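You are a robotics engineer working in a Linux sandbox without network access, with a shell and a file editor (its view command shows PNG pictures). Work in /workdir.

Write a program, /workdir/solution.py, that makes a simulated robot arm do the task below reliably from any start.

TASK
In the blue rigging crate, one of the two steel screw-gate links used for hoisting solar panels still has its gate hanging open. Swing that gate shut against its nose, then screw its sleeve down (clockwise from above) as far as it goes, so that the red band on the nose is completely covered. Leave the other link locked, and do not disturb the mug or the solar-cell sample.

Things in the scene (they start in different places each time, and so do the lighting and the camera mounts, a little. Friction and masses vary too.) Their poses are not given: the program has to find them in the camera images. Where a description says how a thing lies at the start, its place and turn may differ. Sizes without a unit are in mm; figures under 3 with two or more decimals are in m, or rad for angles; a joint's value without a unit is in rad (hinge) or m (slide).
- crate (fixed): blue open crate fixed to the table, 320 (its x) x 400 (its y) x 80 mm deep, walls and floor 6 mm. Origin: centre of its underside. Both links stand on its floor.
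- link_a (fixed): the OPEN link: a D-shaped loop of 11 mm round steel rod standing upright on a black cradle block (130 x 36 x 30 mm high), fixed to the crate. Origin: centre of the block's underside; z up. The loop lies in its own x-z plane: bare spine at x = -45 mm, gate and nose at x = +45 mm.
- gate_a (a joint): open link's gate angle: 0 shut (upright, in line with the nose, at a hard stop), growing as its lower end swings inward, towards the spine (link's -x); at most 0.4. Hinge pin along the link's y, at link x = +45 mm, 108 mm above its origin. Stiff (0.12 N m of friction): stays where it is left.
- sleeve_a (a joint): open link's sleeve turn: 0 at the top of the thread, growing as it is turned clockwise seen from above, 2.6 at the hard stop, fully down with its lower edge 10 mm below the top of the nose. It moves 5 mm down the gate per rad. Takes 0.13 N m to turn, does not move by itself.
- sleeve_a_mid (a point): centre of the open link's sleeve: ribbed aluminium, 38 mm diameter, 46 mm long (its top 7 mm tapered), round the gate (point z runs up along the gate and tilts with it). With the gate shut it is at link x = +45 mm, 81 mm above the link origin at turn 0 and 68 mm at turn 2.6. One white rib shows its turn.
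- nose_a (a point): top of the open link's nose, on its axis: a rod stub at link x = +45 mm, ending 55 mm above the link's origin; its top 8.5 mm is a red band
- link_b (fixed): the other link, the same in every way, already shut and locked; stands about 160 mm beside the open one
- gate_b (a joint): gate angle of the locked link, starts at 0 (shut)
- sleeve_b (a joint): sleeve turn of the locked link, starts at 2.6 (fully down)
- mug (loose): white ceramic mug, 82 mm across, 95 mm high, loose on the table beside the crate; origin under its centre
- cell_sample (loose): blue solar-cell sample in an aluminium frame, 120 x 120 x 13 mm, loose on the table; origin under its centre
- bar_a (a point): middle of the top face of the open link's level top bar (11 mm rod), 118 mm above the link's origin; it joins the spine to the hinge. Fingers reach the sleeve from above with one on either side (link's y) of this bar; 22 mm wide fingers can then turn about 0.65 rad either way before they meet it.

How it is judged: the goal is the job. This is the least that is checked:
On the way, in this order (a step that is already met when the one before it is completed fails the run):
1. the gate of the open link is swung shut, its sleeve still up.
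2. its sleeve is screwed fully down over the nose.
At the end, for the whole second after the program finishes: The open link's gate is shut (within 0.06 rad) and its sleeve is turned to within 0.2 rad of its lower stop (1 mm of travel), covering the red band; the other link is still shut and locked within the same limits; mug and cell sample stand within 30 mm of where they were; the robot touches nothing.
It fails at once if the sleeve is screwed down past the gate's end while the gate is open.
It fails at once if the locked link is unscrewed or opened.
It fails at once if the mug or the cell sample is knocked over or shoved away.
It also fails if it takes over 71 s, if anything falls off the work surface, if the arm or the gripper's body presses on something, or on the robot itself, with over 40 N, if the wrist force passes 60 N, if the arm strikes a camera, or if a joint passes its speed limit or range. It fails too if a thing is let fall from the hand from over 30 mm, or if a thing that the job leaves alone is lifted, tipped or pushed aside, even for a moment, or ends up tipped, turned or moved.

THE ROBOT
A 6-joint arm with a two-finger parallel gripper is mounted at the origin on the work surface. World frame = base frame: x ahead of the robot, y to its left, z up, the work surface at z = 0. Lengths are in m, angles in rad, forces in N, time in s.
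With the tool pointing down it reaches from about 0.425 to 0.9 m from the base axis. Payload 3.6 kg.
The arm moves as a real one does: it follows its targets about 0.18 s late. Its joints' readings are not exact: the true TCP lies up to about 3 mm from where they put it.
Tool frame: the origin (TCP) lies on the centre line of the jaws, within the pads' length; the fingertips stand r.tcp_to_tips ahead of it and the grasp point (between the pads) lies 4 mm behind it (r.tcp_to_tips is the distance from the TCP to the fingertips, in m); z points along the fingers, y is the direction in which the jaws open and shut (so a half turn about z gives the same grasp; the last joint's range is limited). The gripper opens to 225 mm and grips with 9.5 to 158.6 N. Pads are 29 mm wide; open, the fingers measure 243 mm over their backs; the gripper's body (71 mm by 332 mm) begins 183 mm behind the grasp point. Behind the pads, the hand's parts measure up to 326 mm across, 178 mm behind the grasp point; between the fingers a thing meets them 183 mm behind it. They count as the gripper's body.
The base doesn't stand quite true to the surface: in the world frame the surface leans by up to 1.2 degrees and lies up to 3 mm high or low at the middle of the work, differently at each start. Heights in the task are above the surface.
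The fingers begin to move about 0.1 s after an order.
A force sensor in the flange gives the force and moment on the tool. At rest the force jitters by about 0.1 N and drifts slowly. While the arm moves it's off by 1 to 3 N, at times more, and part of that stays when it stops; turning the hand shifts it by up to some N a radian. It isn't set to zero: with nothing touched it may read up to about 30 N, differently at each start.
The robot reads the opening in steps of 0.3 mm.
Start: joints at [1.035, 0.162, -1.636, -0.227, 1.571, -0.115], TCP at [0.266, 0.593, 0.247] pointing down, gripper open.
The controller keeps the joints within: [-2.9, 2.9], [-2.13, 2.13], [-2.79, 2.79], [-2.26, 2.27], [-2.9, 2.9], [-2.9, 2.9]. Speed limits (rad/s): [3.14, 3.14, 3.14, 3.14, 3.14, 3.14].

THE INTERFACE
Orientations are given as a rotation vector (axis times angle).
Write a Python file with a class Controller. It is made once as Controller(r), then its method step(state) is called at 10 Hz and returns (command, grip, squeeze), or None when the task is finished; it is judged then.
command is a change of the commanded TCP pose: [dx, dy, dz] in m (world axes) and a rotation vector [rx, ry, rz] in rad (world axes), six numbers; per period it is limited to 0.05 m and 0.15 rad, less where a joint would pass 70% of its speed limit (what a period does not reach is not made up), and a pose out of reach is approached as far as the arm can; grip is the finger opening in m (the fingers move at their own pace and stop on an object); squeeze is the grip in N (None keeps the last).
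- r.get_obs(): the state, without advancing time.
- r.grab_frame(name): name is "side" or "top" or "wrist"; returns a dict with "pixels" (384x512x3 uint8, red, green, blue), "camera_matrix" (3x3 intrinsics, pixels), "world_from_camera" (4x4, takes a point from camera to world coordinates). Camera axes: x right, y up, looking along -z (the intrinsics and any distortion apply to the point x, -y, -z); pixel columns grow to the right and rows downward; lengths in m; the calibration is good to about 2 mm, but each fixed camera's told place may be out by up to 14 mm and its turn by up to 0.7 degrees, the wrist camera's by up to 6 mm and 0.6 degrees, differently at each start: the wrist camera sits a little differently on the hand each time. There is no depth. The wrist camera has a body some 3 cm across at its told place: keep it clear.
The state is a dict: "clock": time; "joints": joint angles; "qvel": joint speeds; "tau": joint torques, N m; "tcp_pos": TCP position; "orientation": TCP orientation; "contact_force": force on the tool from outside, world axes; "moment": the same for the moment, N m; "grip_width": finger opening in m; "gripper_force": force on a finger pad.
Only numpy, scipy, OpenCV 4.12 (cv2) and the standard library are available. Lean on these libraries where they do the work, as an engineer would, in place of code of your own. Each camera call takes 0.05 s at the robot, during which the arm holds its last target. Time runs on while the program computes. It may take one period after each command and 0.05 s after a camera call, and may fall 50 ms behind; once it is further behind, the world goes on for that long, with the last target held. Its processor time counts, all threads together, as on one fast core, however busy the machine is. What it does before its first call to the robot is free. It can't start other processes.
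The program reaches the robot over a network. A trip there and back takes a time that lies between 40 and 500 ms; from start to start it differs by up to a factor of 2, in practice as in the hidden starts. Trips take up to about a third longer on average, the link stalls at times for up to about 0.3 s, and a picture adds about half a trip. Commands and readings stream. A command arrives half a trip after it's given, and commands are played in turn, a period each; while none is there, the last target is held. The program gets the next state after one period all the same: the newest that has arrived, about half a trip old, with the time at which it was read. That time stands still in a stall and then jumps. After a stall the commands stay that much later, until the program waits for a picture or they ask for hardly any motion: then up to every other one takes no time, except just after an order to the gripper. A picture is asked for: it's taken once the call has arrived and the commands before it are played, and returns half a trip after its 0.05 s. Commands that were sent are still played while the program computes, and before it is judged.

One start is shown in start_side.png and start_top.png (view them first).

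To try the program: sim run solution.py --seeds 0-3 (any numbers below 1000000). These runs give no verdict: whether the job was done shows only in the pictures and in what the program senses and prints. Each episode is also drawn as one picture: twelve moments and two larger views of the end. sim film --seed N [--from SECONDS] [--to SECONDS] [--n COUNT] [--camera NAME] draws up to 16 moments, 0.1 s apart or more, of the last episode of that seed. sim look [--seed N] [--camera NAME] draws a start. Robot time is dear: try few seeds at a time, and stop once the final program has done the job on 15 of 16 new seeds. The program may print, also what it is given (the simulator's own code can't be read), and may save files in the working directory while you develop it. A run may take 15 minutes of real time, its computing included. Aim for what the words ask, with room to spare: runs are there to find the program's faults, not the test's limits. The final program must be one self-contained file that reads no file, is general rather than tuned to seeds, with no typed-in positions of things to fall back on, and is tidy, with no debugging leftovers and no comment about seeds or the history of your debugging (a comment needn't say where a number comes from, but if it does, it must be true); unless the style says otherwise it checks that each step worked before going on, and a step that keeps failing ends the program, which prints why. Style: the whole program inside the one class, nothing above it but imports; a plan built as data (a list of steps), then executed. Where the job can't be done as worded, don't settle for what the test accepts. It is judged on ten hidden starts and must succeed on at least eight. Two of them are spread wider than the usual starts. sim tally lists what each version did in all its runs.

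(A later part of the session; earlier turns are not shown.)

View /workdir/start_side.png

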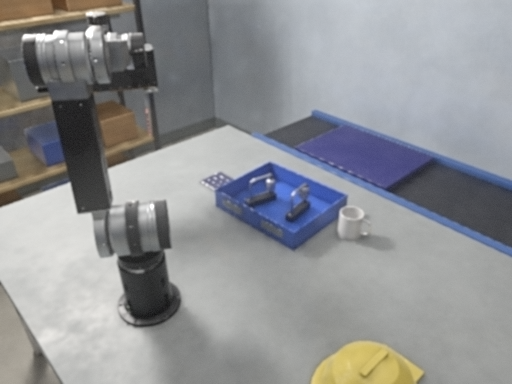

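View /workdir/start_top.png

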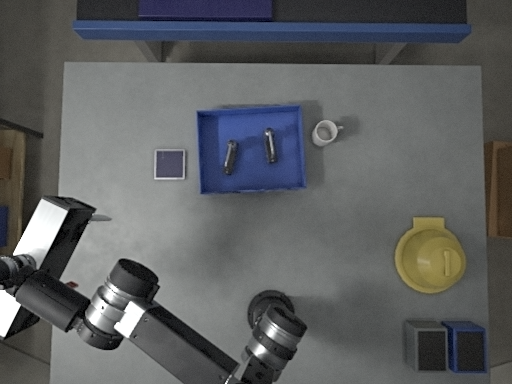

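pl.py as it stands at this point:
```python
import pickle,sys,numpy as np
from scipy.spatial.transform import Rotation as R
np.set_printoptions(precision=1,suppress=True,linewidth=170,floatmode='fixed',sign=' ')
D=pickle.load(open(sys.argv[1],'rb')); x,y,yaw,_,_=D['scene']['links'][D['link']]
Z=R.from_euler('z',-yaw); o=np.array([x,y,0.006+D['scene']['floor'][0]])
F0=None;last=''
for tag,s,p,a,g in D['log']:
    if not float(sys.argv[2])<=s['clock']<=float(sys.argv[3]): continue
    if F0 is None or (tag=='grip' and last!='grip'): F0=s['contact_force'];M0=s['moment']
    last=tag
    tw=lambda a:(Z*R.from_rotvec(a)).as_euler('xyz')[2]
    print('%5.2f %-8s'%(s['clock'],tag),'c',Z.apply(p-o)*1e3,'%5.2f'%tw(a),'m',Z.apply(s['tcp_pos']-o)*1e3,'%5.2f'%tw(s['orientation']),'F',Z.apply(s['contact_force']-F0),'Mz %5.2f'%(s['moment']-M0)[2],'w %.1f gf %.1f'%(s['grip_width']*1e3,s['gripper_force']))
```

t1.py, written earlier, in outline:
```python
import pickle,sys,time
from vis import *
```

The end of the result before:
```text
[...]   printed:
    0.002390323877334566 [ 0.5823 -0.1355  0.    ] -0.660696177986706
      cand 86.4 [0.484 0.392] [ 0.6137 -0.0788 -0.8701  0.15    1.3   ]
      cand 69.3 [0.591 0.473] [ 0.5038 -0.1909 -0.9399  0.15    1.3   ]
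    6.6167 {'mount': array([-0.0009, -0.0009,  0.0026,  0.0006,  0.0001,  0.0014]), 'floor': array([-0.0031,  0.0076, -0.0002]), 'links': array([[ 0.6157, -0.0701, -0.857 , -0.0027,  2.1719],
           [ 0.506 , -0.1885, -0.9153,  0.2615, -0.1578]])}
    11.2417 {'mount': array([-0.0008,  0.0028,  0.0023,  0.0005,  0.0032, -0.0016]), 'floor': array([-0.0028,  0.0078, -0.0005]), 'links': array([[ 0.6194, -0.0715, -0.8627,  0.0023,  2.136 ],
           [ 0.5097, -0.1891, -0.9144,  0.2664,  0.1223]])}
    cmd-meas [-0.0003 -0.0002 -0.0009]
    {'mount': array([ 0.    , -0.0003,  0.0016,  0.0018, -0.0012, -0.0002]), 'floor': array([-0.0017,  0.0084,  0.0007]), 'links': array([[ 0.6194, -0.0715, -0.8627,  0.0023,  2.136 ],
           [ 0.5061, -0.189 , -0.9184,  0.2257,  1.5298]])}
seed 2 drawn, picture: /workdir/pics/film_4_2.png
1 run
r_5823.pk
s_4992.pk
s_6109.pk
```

```bash
cd /workdir; python3 pl.py d/r_5823.pk 11 31; cat > ov.py <<'E'
import sys,pickle
from t1 import *
D=pickle.load(open(sys.argv[1],'rb')); V=Vision(); V.parts=V.link_parts(); V.find_crate(D['top'])
vs=[V.prepare(v,v['st']) for v in D['views']]
draw(V,vs,D['scene'],'m.png',[D['link']])
E
python3 ov.py d/r_5823.pk
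```

View /workdir/m.png

View /workdir/pics/film_4_2.png

```text
11.04          c [ 43.3  -3.4 157.0] -0.90 m [ 43.3  -3.2 157.5] -0.90 F [ 0.0  0.0  0.0] Mz  0.00 w 224.9 gf 0.0
11.14          c [ 43.3  -3.4 157.0] -0.90 m [ 43.3  -3.2 157.4] -0.90 F [ 0.1  0.1 -0.1] Mz -0.01 w 224.9 gf 0.0
11.24 approach c [ 43.0  -3.3 157.1] -0.88 m [ 43.3  -3.1 157.4] -0.90 F [ 0.1 -0.1  0.1] Mz  0.01 w 224.9 gf 0.0
11.62 approach c [ 42.5  -3.2 157.1] -0.83 m [ 43.2  -3.1 157.4] -0.90 F [ 0.0  0.1  0.0] Mz  0.01 w 224.9 gf 0.0
11.72 approach c [ 41.7  -3.0 157.1] -0.75 m [ 43.3  -3.1 157.4] -0.90 F [-0.3  0.4  0.8] Mz -0.10 w 221.0 gf 0.0
11.82 approach c [ 40.7  -2.7 157.1] -0.65 m [ 43.3  -3.2 157.4] -0.87 F [ 0.1  0.2  1.1] Mz -0.00 w 209.1 gf 0.0
11.92 approach c [ 39.7  -2.4 157.2] -0.55 m [ 43.2  -3.1 157.4] -0.82 F [-0.4  0.3  0.9] Mz -0.02 w 195.8 gf 0.0
12.02 approach c [ 38.7  -2.1 157.2] -0.45 m [ 43.2  -3.0 157.4] -0.75 F [-0.3 -0.3  0.2] Mz -0.03 w 182.3 gf 0.0
12.11 approach c [ 37.6  -1.8 157.2] -0.35 m [ 42.9  -2.6 157.4] -0.67 F [-0.3 -0.2 -0.2] Mz  0.00 w 170.1 gf 0.0
12.22 approach c [ 36.6  -1.5 157.3] -0.25 m [ 42.6  -2.0 157.4] -0.57 F [ 1.3  0.4  0.5] Mz  0.01 w 155.4 gf 0.0
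12.31 approach c [ 35.6  -1.2 157.3] -0.15 m [ 42.4  -1.5 157.6] -0.48 F [ 1.4  0.3  0.7] Mz -0.01 w 142.9 gf 0.0
12.42 approach c [ 34.8  -1.0 157.3] -0.08 m [ 41.7  -1.0 158.1] -0.37 F [ 0.1 -0.4  0.7] Mz -0.00 w 128.3 gf 0.0
12.52 approach c [ 34.3  -0.9 157.3] -0.03 m [ 40.6  -0.8 158.0] -0.27 F [ 2.6 -1.0 -0.5] Mz -0.01 w 115.0 gf 0.0
12.62 approach c [ 34.1  -0.8 157.3] -0.00 m [ 39.6  -0.6 158.0] -0.18 F [ 2.3 -1.1  0.6] Mz  0.02 w 101.4 gf 0.0
12.71 approach c [ 34.1  -0.8 157.3] -0.00 m [ 38.8  -0.5 158.0] -0.11 F [ 1.8 -0.9  1.0] Mz -0.02 w 88.9 gf 0.0
12.82 descend  c [ 34.1  -0.8 154.9] -0.00 m [ 38.3  -0.4 158.0] -0.05 F [ 0.9 -0.3  0.5] Mz  0.00 w 74.2 gf 0.0
12.92 descend  c [ 34.0  -0.8 150.0] -0.00 m [ 37.6  -0.4 157.9] -0.02 F [ 1.6 -1.3  0.4] Mz -0.01 w 66.2 gf 0.0
13.02 descend  c [ 34.0  -0.7 142.6] -0.00 m [ 35.2  -0.9 156.2] -0.01 F [ 1.9 -0.7  1.1] Mz -0.02 w 65.1 gf 0.0
13.12 descend  c [ 33.9  -0.7 132.8] -0.00 m [ 33.9  -1.0 154.0] -0.01 F [ 1.7 -0.7  0.0] Mz -0.04 w 65.1 gf 0.0
13.22 descend  c [ 33.9  -0.6 123.0] -0.00 m [ 34.6  -0.4 152.3] -0.00 F [ 1.4 -1.3  2.0] Mz -0.03 w 65.1 gf 0.0
13.32 descend  c [ 33.8  -0.6 113.3] -0.00 m [ 34.8  -0.1 145.7] -0.00 F [ 1.2  0.1  1.2] Mz -0.02 w 65.1 gf 0.0
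13.42 descend  c [ 33.8  -0.5 103.5] -0.00 m [ 34.3  -0.2 135.7] -0.00 F [ 1.5 -1.3  0.3] Mz -0.04 w 65.1 gf 0.0
13.52 descend  c [33.7 -0.5 93.7] -0.00 m [ 34.0  -0.2 125.5] -0.00 F [ 1.4 -0.8  0.2] Mz -0.01 w 65.1 gf 0.0
13.61 descend  c [33.6 -0.4 83.9] -0.00 m [ 33.9  -0.2 116.5] -0.00 F [ 2.3 -2.0  0.5] Mz -0.03 w 65.1 gf 0.0
13.72 descend  c [33.6 -0.4 74.1] -0.00 m [ 33.9  -0.1 105.9] -0.00 F [ 1.8 -1.6  0.2] Mz -0.02 w 65.1 gf 0.0
13.82 descend  c [33.5 -0.3 66.7] -0.00 m [33.8 -0.0 96.1] -0.00 F [ 2.0 -1.2  0.1] Mz -0.03 w 65.1 gf 0.0
13.92 descend  c [33.5 -0.3 61.8] -0.00 m [33.8 -0.0 86.3] -0.00 F [ 1.6 -0.4  0.5] Mz -0.03 w 65.1 gf 0.0
14.02 descend  c [33.5 -0.3 59.4] -0.00 m [ 33.6   0.0  77.2] -0.00 F [ 1.9 -1.9 -0.4] Mz -0.03 w 65.1 gf 0.0
14.11 descend  c [33.5 -0.3 59.4] -0.00 m [ 33.5   0.0  70.2] -0.00 F [ 2.5 -0.1 -0.1] Mz -0.03 w 65.1 gf 0.0
14.21 descend  c [33.5 -0.3 59.4] -0.00 m [ 33.4   0.0  64.7] -0.00 F [ 1.3 -1.3 -0.6] Mz -0.03 w 65.1 gf 0.0
14.31 descend  c [33.5 -0.3 59.4] -0.00 m [ 33.4   0.0  61.7] -0.00 F [ 1.4 -0.3 -0.8] Mz -0.03 w 65.1 gf 0.0
14.42 descend  c [33.5 -0.3 59.4] -0.00 m [ 33.4   0.1  60.5] -0.00 F [ 1.6 -0.6  0.1] Mz -0.03 w 65.1 gf 0.0
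14.52 grip     c [33.5 -0.3 59.4] -0.00 m [ 33.5   0.1  60.2] -0.00 F [ 0.0  0.0  0.0] Mz  0.00 w 65.1 gf 0.0
14.73 grip     c [33.5 -0.3 59.4] -0.00 m [ 33.5   0.1  60.0] -0.00 F [-0.1  0.0  0.4] Mz  0.02 w 65.1 gf 0.0
14.83 grip     c [33.5 -0.3 59.4] -0.00 m [ 33.4   0.1  59.9] -0.00 F [-0.3  0.3  0.4] Mz -0.00 w 61.2 gf 0.0
14.93 grip     c [33.5 -0.3 59.4] -0.00 m [ 33.4   0.0  59.9] -0.00 F [-0.4  0.2  0.3] Mz -0.01 w 50.4 gf 0.0
15.03 grip     c [33.5 -0.3 59.4] -0.00 m [33.7 -0.8 59.8] -0.00 F [ 0.5 -9.0  0.9] Mz -0.07 w 37.4 gf 11.4
15.13 grip     c [33.5 -0.3 59.4] -0.00 m [33.7 -0.9 59.8] -0.00 F [-1.8 -1.1  2.3] Mz -0.06 w 37.4 gf 11.9
15.22 grip     c [33.5 -0.3 59.4] -0.00 m [33.7 -0.9 59.8] -0.00 F [-1.9 -0.7  1.9] Mz -0.07 w 37.4 gf 12.0
15.33 grip     c [33.5 -0.3 59.4] -0.00 m [33.7 -1.0 59.8] -0.00 F [-2.1 -0.9  2.1] Mz -0.08 w 37.4 gf 12.0
15.43 grip     c [33.5 -0.3 59.4] -0.00 m [33.6 -0.9 59.8] -0.00 F [-2.0 -0.9  2.0] Mz -0.06 w 37.4 gf 12.0
15.53 grip     c [33.5 -0.3 59.4] -0.00 m [33.6 -1.0 59.8] -0.00 F [-2.0 -0.9  2.1] Mz -0.07 w 37.4 gf 12.0
15.63 grip     c [33.5 -0.3 59.4] -0.00 m [33.6 -0.9 59.8] -0.00 F [-2.2 -0.8  2.0] Mz -0.06 w 37.4 gf 12.0
15.72 grip     c [33.5 -0.3 59.4] -0.00 m [33.7 -0.9 59.8] -0.00 F [-2.0 -0.9  2.0] Mz -0.06 w 37.4 gf 12.0
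15.83 drag     c [33.7 -0.3 59.4] -0.00 m [33.7 -1.0 59.8] -0.00 F [-1.9 -0.8  2.1] Mz -0.07 w 37.4 gf 12.0
15.93 drag     c [34.2 -0.3 59.3] -0.00 m [33.7 -1.0 59.8] -0.00 F [-1.8 -0.9  2.1] Mz -0.08 w 37.4 gf 12.0
16.03 drag     c [34.9 -0.3 59.3] -0.00 m [33.7 -0.9 59.8] -0.00 F [-2.0 -0.8  2.0] Mz -0.05 w 37.4 gf 12.0
16.13 drag     c [35.9 -0.3 59.3] -0.00 m [33.6 -0.9 59.7] -0.00 F [-2.1 -1.1  4.7] Mz -0.07 w 37.4 gf 12.0
16.23 drag     c [36.8 -0.3 59.3] -0.00 m [33.7 -0.9 59.5] -0.00 F [-0.8 -1.4 10.6] Mz -0.06 w 37.4 gf 12.0
16.33 drag     c [37.8 -0.3 59.3] -0.00 m [33.8 -0.9 59.2] -0.00 F [ 0.2 -1.8 17.5] Mz -0.05 w 37.4 gf 12.0
16.43 drag     c [38.8 -0.3 59.3] -0.00 m [34.0 -0.9 58.9] -0.00 F [ 1.3 -2.7 21.6] Mz -0.08 w 37.4 gf 12.0
16.53 drag     c [39.7 -0.3 59.3] -0.00 m [34.6 -0.7 58.7] -0.00 F [ 0.6 -6.5 19.7] Mz -0.04 w 37.4 gf 12.0
16.63 drag     c [40.7 -0.3 59.3] -0.00 m [35.3 -0.7 58.5] -0.00 F [-0.9 -7.5 17.9] Mz -0.05 w 37.4 gf 12.0
16.73 drag     c [41.6 -0.3 59.3] -0.00 m [36.0 -0.7 58.3] -0.00 F [-1.1 -9.0 16.2] Mz -0.07 w 37.4 gf 12.0
16.83 drag     c [42.6 -0.3 59.3] -0.00 m [36.8 -0.6 58.1] -0.00 F [ -1.9 -10.2  14.8] Mz -0.07 w 37.7 gf 12.0
16.93 drag     c [43.5 -0.3 59.3] -0.00 m [37.5 -0.6 57.9] -0.00 F [ -2.7 -11.8  13.7] Mz -0.08 w 37.7 gf 12.0
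17.02 drag     c [44.5 -0.3 59.3] -0.00 m [38.4 -0.6 57.8] -0.00 F [ -3.2 -10.9  11.4] Mz -0.10 w 37.7 gf 12.0
17.13 drag     c [45.5 -0.3 59.3] -0.00 m [39.4 -0.6 57.7] -0.00 F [ -4.3 -11.3   9.5] Mz -0.13 w 37.7 gf 12.0
17.23 drag     c [46.4 -0.3 59.3] -0.00 m [40.2 -0.6 57.5] -0.00 F [ -4.7 -10.5   9.7] Mz -0.12 w 37.7 gf 12.0
17.32 drag     c [47.4 -0.3 59.3] -0.00 m [41.0 -0.6 57.4]  0.00 F [ -4.9 -10.3   9.2] Mz -0.12 w 37.7 gf 12.0
17.43 drag     c [48.3 -0.3 59.3] -0.00 m [41.8 -0.7 57.3]  0.00 F [ -4.9 -10.5   8.5] Mz -0.12 w 37.4 gf 12.0
17.52 drag     c [49.3 -0.3 59.3] -0.00 m [42.6 -0.7 57.2]  0.00 F [ -5.2 -10.3   8.2] Mz -0.12 w 37.4 gf 12.0
17.63 drag     c [50.2 -0.3 59.3] -0.00 m [43.6 -0.7 57.2]  0.00 F [ -5.0 -10.4   8.3] Mz -0.12 w 37.4 gf 12.0
17.73 drag     c [50.9 -0.3 59.2] -0.00 m [44.5 -0.7 57.1]  0.00 F [ -5.4 -10.4   7.9] Mz -0.13 w 37.4 gf 12.0
17.83 drag     c [51.4 -0.3 59.2] -0.00 m [45.0 -0.7 56.9]  0.00 F [-13.0 -10.0  14.0] Mz -0.13 w 37.7 gf 12.0
17.93 drag     c [51.7 -0.3 59.2] -0.00 m [45.3 -0.6 56.6]  0.00 F [-15.9 -10.5  15.4] Mz -0.15 w 37.7 gf 11.9
18.03 drag     c [51.7 -0.3 59.2] -0.00 m [45.7 -0.7 56.4]  0.00 F [-16.2 -10.0  14.6] Mz -0.10 w 37.7 gf 11.9
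18.13 drag     c [51.7 -0.3 59.2] -0.00 m [46.0 -0.7 56.2]  0.00 F [-16.9  -9.3  13.8] Mz -0.10 w 37.7 gf 11.9
18.23 drag     c [51.7 -0.3 59.2] -0.00 m [46.1 -0.7 56.1]  0.00 F [-16.8  -9.3  13.8] Mz -0.09 w 37.7 gf 11.9
18.32 drag     c [51.7 -0.3 59.2] -0.00 m [46.2 -0.7 56.0]  0.00 F [-17.5  -9.3  14.3] Mz -0.12 w 37.7 gf 11.9
18.43 drag     c [51.7 -0.3 59.2] -0.00 m [46.2 -0.7 56.0]  0.00 F [-17.7  -9.4  14.5] Mz -0.12 w 37.7 gf 11.9
18.52 drag     c [51.7 -0.3 59.2] -0.00 m [46.2 -0.7 56.0]  0.00 F [-18.0  -9.5  14.4] Mz -0.11 w 37.7 gf 11.9
18.62 open     c [51.7 -0.3 59.2] -0.00 m [46.2 -0.7 56.0]  0.00 F [-17.6  -9.4  14.5] Mz -0.09 w 37.7 gf 11.9
18.73 open     c [51.7 -0.3 59.2] -0.00 m [46.2 -0.7 56.0]  0.00 F [-17.8  -9.4  14.4] Mz -0.12 w 37.7 gf 11.9
18.83 open     c [51.7 -0.3 59.2] -0.00 m [46.7 -0.5 56.4]  0.00 F [ 1.1 -0.5  0.2] Mz -0.01 w 41.3 gf 0.0
18.93 open     c [51.7 -0.3 59.2] -0.00 m [ 48.1   0.1  57.4]  0.00 F [-0.6  0.3 -0.2] Mz -0.00 w 52.1 gf 0.0
19.03 open     c [51.7 -0.3 59.2] -0.00 m [ 49.8   0.4  58.5]  0.00 F [-0.4 -0.1 -0.2] Mz  0.00 w 54.6 gf 0.0
19.12 open     c [51.7 -0.3 59.2] -0.00 m [ 50.5   0.2  59.0]  0.00 F [-0.1 -0.1 -0.2] Mz -0.02 w 54.8 gf 0.0
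19.23 open     c [50.6 -0.3 59.3] -0.00 m [51.0 -0.0 59.3] -0.00 F [-0.1 -0.1 -0.3] Mz -0.02 w 55.1 gf 0.0
19.33 open     c [48.5 -0.3 59.3] -0.00 m [51.3 -0.1 59.4] -0.00 F [-0.2  0.0 -0.2] Mz  0.01 w 55.1 gf 0.0
19.43 open     c [46.4 -0.3 59.3] -0.00 m [51.3 -0.1 59.4] -0.00 F [-0.4  0.0 -0.4] Mz -0.01 w 55.1 gf 0.0
19.53 open     c [45.3 -0.3 59.3] -0.00 m [51.3 -0.0 59.4] -0.00 F [-0.2  0.3 -0.5] Mz -0.02 w 55.1 gf 0.0
19.63 open     c [45.3 -0.3 59.3] -0.00 m [51.1 -0.1 59.4] -0.00 F [ 1.1 -0.2  0.2] Mz -0.00 w 55.1 gf 0.0
19.73 open     c [45.3 -0.3 59.3] -0.00 m [48.9 -1.0 58.9] -0.00 F [-0.0 -0.2 -0.0] Mz  0.01 w 55.1 gf 0.0
19.83 open     c [45.3 -0.3 59.3] -0.00 m [47.0 -1.7 58.7] -0.00 F [ 0.2 -0.2 -0.3] Mz  0.01 w 55.1 gf 0.0
19.93 open     c [45.3 -0.3 59.3] -0.00 m [45.8 -1.7 58.7] -0.00 F [ 0.2  0.0 -0.5] Mz  0.02 w 55.1 gf 0.0
20.02 wind     c [45.3 -0.3 59.3]  0.02 m [45.1 -1.4 58.8]  0.00 F [-0.2 -0.1 -0.5] Mz -0.01 w 55.1 gf 0.0
20.25 wind     c [45.3 -0.3 59.3]  0.07 m [45.2 -0.4 59.6]  0.00 F [ 0.2  0.0 -0.3] Mz -0.01 w 55.1 gf 0.0
20.34 wind     c [45.3 -0.3 59.3]  0.15 m [45.2 -0.2 59.7]  0.00 F [ 0.4 -0.4 -0.5] Mz -0.03 w 55.1 gf 0.0
20.45 wind     c [45.3 -0.3 59.3]  0.25 m [45.2 -0.1 59.7]  0.03 F [ 0.2 -0.2  0.1] Mz  0.01 w 55.1 gf 0.0
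20.55 wind     c [45.3 -0.3 59.3]  0.32 m [45.2 -0.1 59.7]  0.08 F [ 0.3 -0.1 -0.6] Mz -0.00 w 55.1 gf 0.0
20.65 wind     c [45.3 -0.3 59.3]  0.37 m [45.2 -0.1 59.8]  0.15 F [-0.5  0.6 -0.0] Mz -0.03 w 55.1 gf 0.0
20.75 wind     c [45.3 -0.3 59.3]  0.40 m [ 45.1   0.1  59.7]  0.23 F [-0.0  0.7  0.2] Mz -0.00 w 55.1 gf 0.0
20.85 wind     c [45.3 -0.3 59.3]  0.40 m [ 45.1   0.1  59.7]  0.30 F [ 0.8 -0.4 -0.3] Mz  0.01 w 55.1 gf 0.0
20.94 wind     c [45.3 -0.3 59.3]  0.40 m [ 45.0   0.1  59.7]  0.35 F [ 1.1 -0.6 -0.2] Mz -0.00 w 55.1 gf 0.0
21.05 wind     c [45.3 -0.3 59.3]  0.40 m [ 45.1   0.2  59.8]  0.38 F [ 0.4  0.4  0.2] Mz -0.01 w 55.1 gf 0.0
21.14 wind     c [45.3 -0.3 59.3]  0.40 m [ 45.1   0.2  59.8]  0.39 F [ 0.7 -0.1 -0.4] Mz -0.02 w 55.1 gf 0.0
21.24 wind     c [45.3 -0.3 59.3]  0.40 m [ 45.1   0.2  59.8]  0.40 F [ 0.4 -0.1 -0.3] Mz -0.01 w 55.1 gf 0.0
21.35 grip     c [45.3 -0.3 59.3]  0.40 m [ 45.1   0.2  59.8]  0.40 F [ 0.0  0.0  0.0] Mz  0.00 w 55.1 gf 0.0
21.45 grip     c [45.3 -0.3 59.3]  0.40 m [ 45.1   0.2  59.8]  0.40 F [ 0.1 -0.3 -0.0] Mz -0.02 w 55.1 gf 0.0
21.55 grip     c [45.3 -0.3 59.3]  0.40 m [ 45.1   0.2  59.8]  0.40 F [-0.0  0.3  0.0] Mz -0.02 w 51.2 gf 0.0
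21.64 grip     c [45.3 -0.3 59.3]  0.40 m [ 45.2   0.2  59.8]  0.40 F [-0.0  0.4 -0.0] Mz -0.02 w 40.4 gf 0.0
21.75 grip     c [45.3 -0.3 59.3]  0.40 m [45.3 -0.3 59.8]  0.40 F [ 0.3 -8.9  1.2] Mz -0.07 w 37.4 gf 20.0
21.84 grip     c [45.3 -0.3 59.3]  0.40 m [45.3 -0.3 59.7]  0.40 F [ 0.9 -8.8  0.9] Mz -0.07 w 37.4 gf 20.0
21.95 grip     c [45.3 -0.3 59.3]  0.40 m [45.3 -0.3 59.8]  0.40 F [ 0.7 -8.7  1.0] Mz -0.05 w 37.4 gf 20.0
22.05 grip     c [45.3 -0.3 59.3]  0.40 m [45.3 -0.3 59.8]  0.40 F [ 0.8 -8.7  1.1] Mz -0.07 w 37.4 gf 20.0
22.15 grip     c [45.3 -0.3 59.3]  0.40 m [45.3 -0.3 59.8]  0.40 F [ 0.7 -8.7  1.1] Mz -0.07 w 37.4 gf 20.0
22.25 grip     c [45.3 -0.3 59.3]  0.40 m [45.3 -0.3 59.8]  0.40 F [ 0.7 -8.7  1.1] Mz -0.04 w 37.4 gf 20.0
22.34 probe    c [46.3 -0.3 59.3]  0.40 m [45.3 -0.3 59.8]  0.40 F [ 0.9 -8.7  1.1] Mz -0.05 w 37.4 gf 20.0
22.45 probe    c [46.3 -0.3 59.3]  0.40 m [45.3 -0.3 59.8]  0.40 F [ 0.5 -8.6  1.2] Mz -0.05 w 37.4 gf 20.0
22.54 probe    c [46.3 -0.3 59.3]  0.40 m [45.3 -0.3 59.8]  0.40 F [ 0.9 -8.9  1.2] Mz -0.05 w 37.4 gf 20.0
22.65 probe    c [46.3 -0.3 59.3]  0.40 m [45.3 -0.3 59.8]  0.40 F [ 0.7 -8.8  1.1] Mz -0.06 w 37.4 gf 20.0
22.74 probe    c [46.3 -0.3 59.3]  0.40 m [45.3 -0.3 59.8]  0.40 F [ 0.7 -8.8  1.1] Mz -0.06 w 37.4 gf 20.0
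22.85 probe    c [46.3 -0.3 59.3]  0.40 m [45.3 -0.3 59.7]  0.40 F [ 0.8 -8.8  1.1] Mz -0.05 w 37.4 gf 20.0
22.95 probe    c [46.3 -0.3 59.3]  0.40 m [45.3 -0.3 59.8]  0.40 F [ 0.6 -8.5  1.1] Mz -0.05 w 37.4 gf 20.0
23.05 probe    c [46.3 -0.3 59.3]  0.40 m [45.3 -0.3 59.8]  0.40 F [ 0.5 -8.9  1.2] Mz -0.04 w 37.4 gf 20.0
23.15 probe    c [45.3 -0.3 59.3]  0.40 m [45.3 -0.3 59.7]  0.40 F [ 0.7 -8.8  1.2] Mz -0.05 w 37.4 gf 20.0
23.25 probe    c [45.3 -0.3 59.3]  0.40 m [45.3 -0.3 59.8]  0.40 F [ 0.7 -8.6  1.1] Mz -0.06 w 37.4 gf 20.0
23.34 probe    c [45.3 -0.3 59.3]  0.40 m [45.3 -0.3 59.8]  0.40 F [ 0.7 -8.7  1.2] Mz -0.06 w 37.4 gf 20.0
23.45 probe    c [45.3 -0.3 59.3]  0.40 m [45.3 -0.2 59.8]  0.40 F [ 0.7 -8.8  1.1] Mz -0.06 w 37.4 gf 20.0
23.54 probe    c [45.3 -0.3 59.3]  0.40 m [45.3 -0.3 59.8]  0.40 F [ 0.7 -8.9  1.1] Mz -0.06 w 37.4 gf 20.0
23.65 probe    c [45.3 -0.3 59.3]  0.40 m [45.3 -0.3 59.8]  0.40 F [ 0.7 -8.6  1.2] Mz -0.05 w 37.4 gf 20.0
23.75 probe    c [45.3 -0.3 59.3]  0.40 m [45.3 -0.3 59.8]  0.40 F [ 0.8 -8.7  1.3] Mz -0.05 w 37.4 gf 20.0
23.85 probe    c [45.3 -0.3 59.3]  0.40 m [45.3 -0.3 59.8]  0.40 F [ 0.8 -8.9  1.0] Mz -0.06 w 37.4 gf 20.0
23.95 probe    c [ 45.3   0.7  59.3]  0.40 m [45.3 -0.3 59.7]  0.40 F [ 0.5 -8.8  1.2] Mz -0.07 w 37.4 gf 20.0
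24.05 probe    c [ 45.3   0.7  59.3]  0.40 m [45.3 -0.3 59.8]  0.40 F [ 0.7 -8.8  1.1] Mz -0.06 w 37.4 gf 20.0
24.15 probe    c [ 45.3   0.7  59.3]  0.40 m [45.3 -0.2 59.8]  0.40 F [ 0.7 -8.8  1.1] Mz -0.08 w 37.4 gf 20.0
24.24 probe    c [ 45.3   0.7  59.3]  0.40 m [45.3 -0.3 59.7]  0.40 F [ 0.6 -8.7  1.1] Mz -0.08 w 37.4 gf 20.0
24.35 probe    c [ 45.3   0.7  59.3]  0.40 m [45.3 -0.3 59.8]  0.40 F [ 0.7 -9.0  1.3] Mz -0.07 w 37.4 gf 20.0
24.45 probe    c [ 45.3   0.7  59.3]  0.40 m [45.3 -0.3 59.8]  0.40 F [ 0.8 -8.8  1.2] Mz -0.06 w 37.4 gf 20.0
24.55 probe    c [ 45.3   0.7  59.3]  0.40 m [45.3 -0.3 59.8]  0.40 F [ 0.7 -8.6  1.1] Mz -0.05 w 37.4 gf 20.0
24.65 probe    c [ 45.3   0.7  59.3]  0.40 m [45.3 -0.3 59.8]  0.40 F [ 0.7 -8.9  1.2] Mz -0.06 w 37.4 gf 20.0
24.75 probe    c [45.3 -1.3 59.3]  0.40 m [45.3 -0.3 59.8]  0.40 F [ 0.6 -8.9  1.2] Mz -0.05 w 37.4 gf 20.0
24.84 probe    c [45.3 -1.3 59.3]  0.40 m [45.3 -0.2 59.8]  0.40 F [ 0.6 -8.8  1.1] Mz -0.05 w 37.4 gf 20.0
24.95 probe    c [45.3 -1.3 59.3]  0.40 m [45.3 -0.3 59.8]  0.40 F [ 0.6 -8.6  1.4] Mz -0.04 w 37.4 gf 20.0
25.05 probe    c [45.3 -1.3 59.3]  0.40 m [45.2 -0.4 59.7]  0.40 F [ 3.9 -7.9  1.2] Mz -0.06 w 37.4 gf 20.0
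25.15 probe    c [45.3 -1.3 59.3]  0.40 m [45.0 -0.4 59.8]  0.40 F [ 4.8 -5.9 -1.0] Mz -0.09 w 37.4 gf 20.0
25.25 probe    c [45.3 -1.3 59.3]  0.40 m [44.9 -0.4 59.8]  0.40 F [ 5.3 -5.6 -1.3] Mz -0.12 w 37.4 gf 20.0
25.35 probe    c [45.3 -1.3 59.3]  0.40 m [45.0 -0.4 59.9]  0.40 F [ 4.2 -5.9 -1.5] Mz -0.10 w 37.4 gf 20.0
25.45 probe    c [45.3 -1.3 59.3]  0.40 m [45.0 -0.4 59.9]  0.40 F [ 4.1 -5.8 -1.3] Mz -0.10 w 37.4 gf 20.0
25.54 probe    c [45.3 -0.3 59.3]  0.40 m [45.0 -0.4 59.9]  0.40 F [ 4.2 -5.8 -1.1] Mz -0.11 w 37.4 gf 20.0
25.65 probe    c [45.3 -0.3 59.3]  0.40 m [45.0 -0.4 59.8]  0.40 F [ 4.1 -5.8 -1.3] Mz -0.10 w 37.4 gf 20.0
25.75 probe    c [45.3 -0.3 59.3]  0.40 m [45.0 -0.3 59.9]  0.40 F [ 4.1 -6.0 -1.1] Mz -0.11 w 37.4 gf 20.0
25.85 probe    c [45.3 -0.3 59.3]  0.40 m [45.0 -0.4 59.8]  0.40 F [ 4.2 -5.8 -1.0] Mz -0.10 w 37.4 gf 20.0
25.95 probe    c [45.3 -0.3 59.3]  0.40 m [44.9 -0.4 59.8]  0.40 F [ 4.1 -5.6 -1.4] Mz -0.11 w 37.4 gf 20.0
26.05 probe    c [45.3 -0.3 59.3]  0.40 m [45.0 -0.4 59.9]  0.40 F [ 4.3 -5.6 -1.1] Mz -0.13 w 37.4 gf 20.0
26.15 probe    c [45.3 -0.3 59.3]  0.40 m [45.0 -0.4 59.9]  0.40 F [ 4.2 -5.7 -1.3] Mz -0.12 w 37.4 gf 20.0
26.25 probe    c [45.3 -0.3 59.3]  0.40 m [45.0 -0.4 59.8]  0.40 F [ 4.2 -5.8 -1.1] Mz -0.10 w 37.4 gf 20.0
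26.34 turn     c [45.3 -0.3 59.2]  0.39 m [45.0 -0.4 59.8]  0.40 F [ 4.4 -5.9 -1.3] Mz -0.11 w 37.4 gf 20.0
26.45 turn     c [45.3 -0.3 59.1]  0.37 m [45.0 -0.4 59.8]  0.40 F [ 4.3 -5.9 -1.2] Mz -0.12 w 37.4 gf 20.0
26.54 turn     c [45.3 -0.3 59.0]  0.34 m [45.0 -0.4 59.8]  0.40 F [ 4.2 -5.9 -1.3] Mz -0.11 w 37.4 gf 20.0
26.65 turn     c [45.3 -0.3 58.8]  0.30 m [45.0 -0.4 59.9]  0.40 F [ 4.4 -5.8 -1.1] Mz -0.05 w 37.4 gf 20.0
26.75 turn     c [45.3 -0.3 58.6]  0.26 m [45.0 -0.4 59.8]  0.38 F [ 5.1 -6.3 -2.1] Mz  0.13 w 37.4 gf 20.0
26.85 turn     c [45.3 -0.3 58.4]  0.22 m [45.0 -0.4 59.8]  0.36 F [ 5.6 -6.5 -5.2] Mz  0.13 w 37.4 gf 20.0
26.95 turn     c [45.3 -0.3 58.2]  0.18 m [44.9 -0.4 59.8]  0.32 F [ 5.4 -7.2 -9.5] Mz  0.17 w 37.4 gf 20.0
27.05 turn     c [45.3 -0.3 58.0]  0.14 m [44.8 -0.5 59.7]  0.29 F [  5.9  -6.6 -12.2] Mz  0.17 w 37.4 gf 20.0
27.14 turn     c [45.3 -0.3 57.8]  0.10 m [44.7 -0.5 59.6]  0.25 F [  5.8  -6.2 -13.8] Mz  0.19 w 37.4 gf 20.0
27.24 turn     c [45.3 -0.3 57.6]  0.06 m [44.6 -0.6 59.4]  0.21 F [  6.5  -5.8 -16.5] Mz  0.20 w 37.4 gf 20.0
27.35 turn     c [45.3 -0.3 57.4]  0.03 m [44.4 -0.6 59.3]  0.17 F [  6.1  -5.7 -17.8] Mz  0.21 w 37.4 gf 20.0
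27.45 turn     c [45.3 -0.3 57.3]  0.01 m [44.3 -0.7 59.2]  0.13 F [  6.2  -6.1 -19.6] Mz  0.22 w 37.4 gf 20.0
27.55 turn     c [45.3 -0.3 57.3] -0.00 m [44.1 -0.7 59.0]  0.09 F [  6.1  -5.7 -20.1] Mz  0.24 w 37.4 gf 20.0
27.65 turn     c [45.3 -0.3 57.3] -0.00 m [44.0 -0.8 58.9]  0.06 F [  5.7  -5.6 -21.1] Mz  0.22 w 37.4 gf 20.0
27.75 turn     c [45.3 -0.3 57.3] -0.00 m [43.9 -0.8 58.8]  0.03 F [  5.3  -4.4 -22.0] Mz  0.23 w 37.4 gf 20.0
27.85 turn     c [45.3 -0.3 57.3] -0.00 m [43.9 -0.8 58.8]  0.02 F [  5.3  -5.2 -21.9] Mz  0.22 w 37.4 gf 20.0
27.94 turn     c [45.3 -0.3 57.3] -0.00 m [43.9 -0.8 58.8]  0.01 F [  5.1  -4.6 -22.3] Mz  0.24 w 37.4 gf 20.0
28.05 turn     c [45.3 -0.3 57.3] -0.00 m [43.9 -0.8 58.8]  0.01 F [  5.3  -4.8 -22.5] Mz  0.23 w 37.4 gf 20.0
28.14 open     c [45.3 -0.3 57.3] -0.00 m [43.9 -0.8 58.8]  0.01 F [  5.3  -4.5 -22.3] Mz  0.26 w 37.4 gf 20.0
28.25 open     c [45.3 -0.3 57.3] -0.00 m [43.8 -0.8 58.8]  0.01 F [  5.6  -4.6 -22.4] Mz  0.24 w 37.4 gf 20.0
28.34 open     c [45.3 -0.3 57.3] -0.00 m [43.9 -0.7 58.9]  0.01 F [-3.2 -4.3 -3.0] Mz -0.04 w 37.9 gf 1.7
28.45 open     c [45.3 -0.3 57.3] -0.00 m [45.1 -0.2 59.7]  0.01 F [-0.3 -0.6 -0.0] Mz  0.00 w 48.8 gf 0.0
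28.55 open     c [45.3 -0.3 57.3] -0.00 m [45.0 -0.2 59.7]  0.00 F [-0.7  0.0  0.2] Mz  0.03 w 54.3 gf 0.0
28.65 open     c [45.3 -0.3 57.3] -0.00 m [44.8 -0.3 59.1]  0.00 F [-0.2 -0.0  0.1] Mz  0.01 w 54.8 gf 0.0
28.75 open     c [45.3 -0.3 57.3] -0.00 m [44.5 -0.4 58.2]  0.00 F [-0.5  0.3  0.1] Mz  0.01 w 55.1 gf 0.0
```

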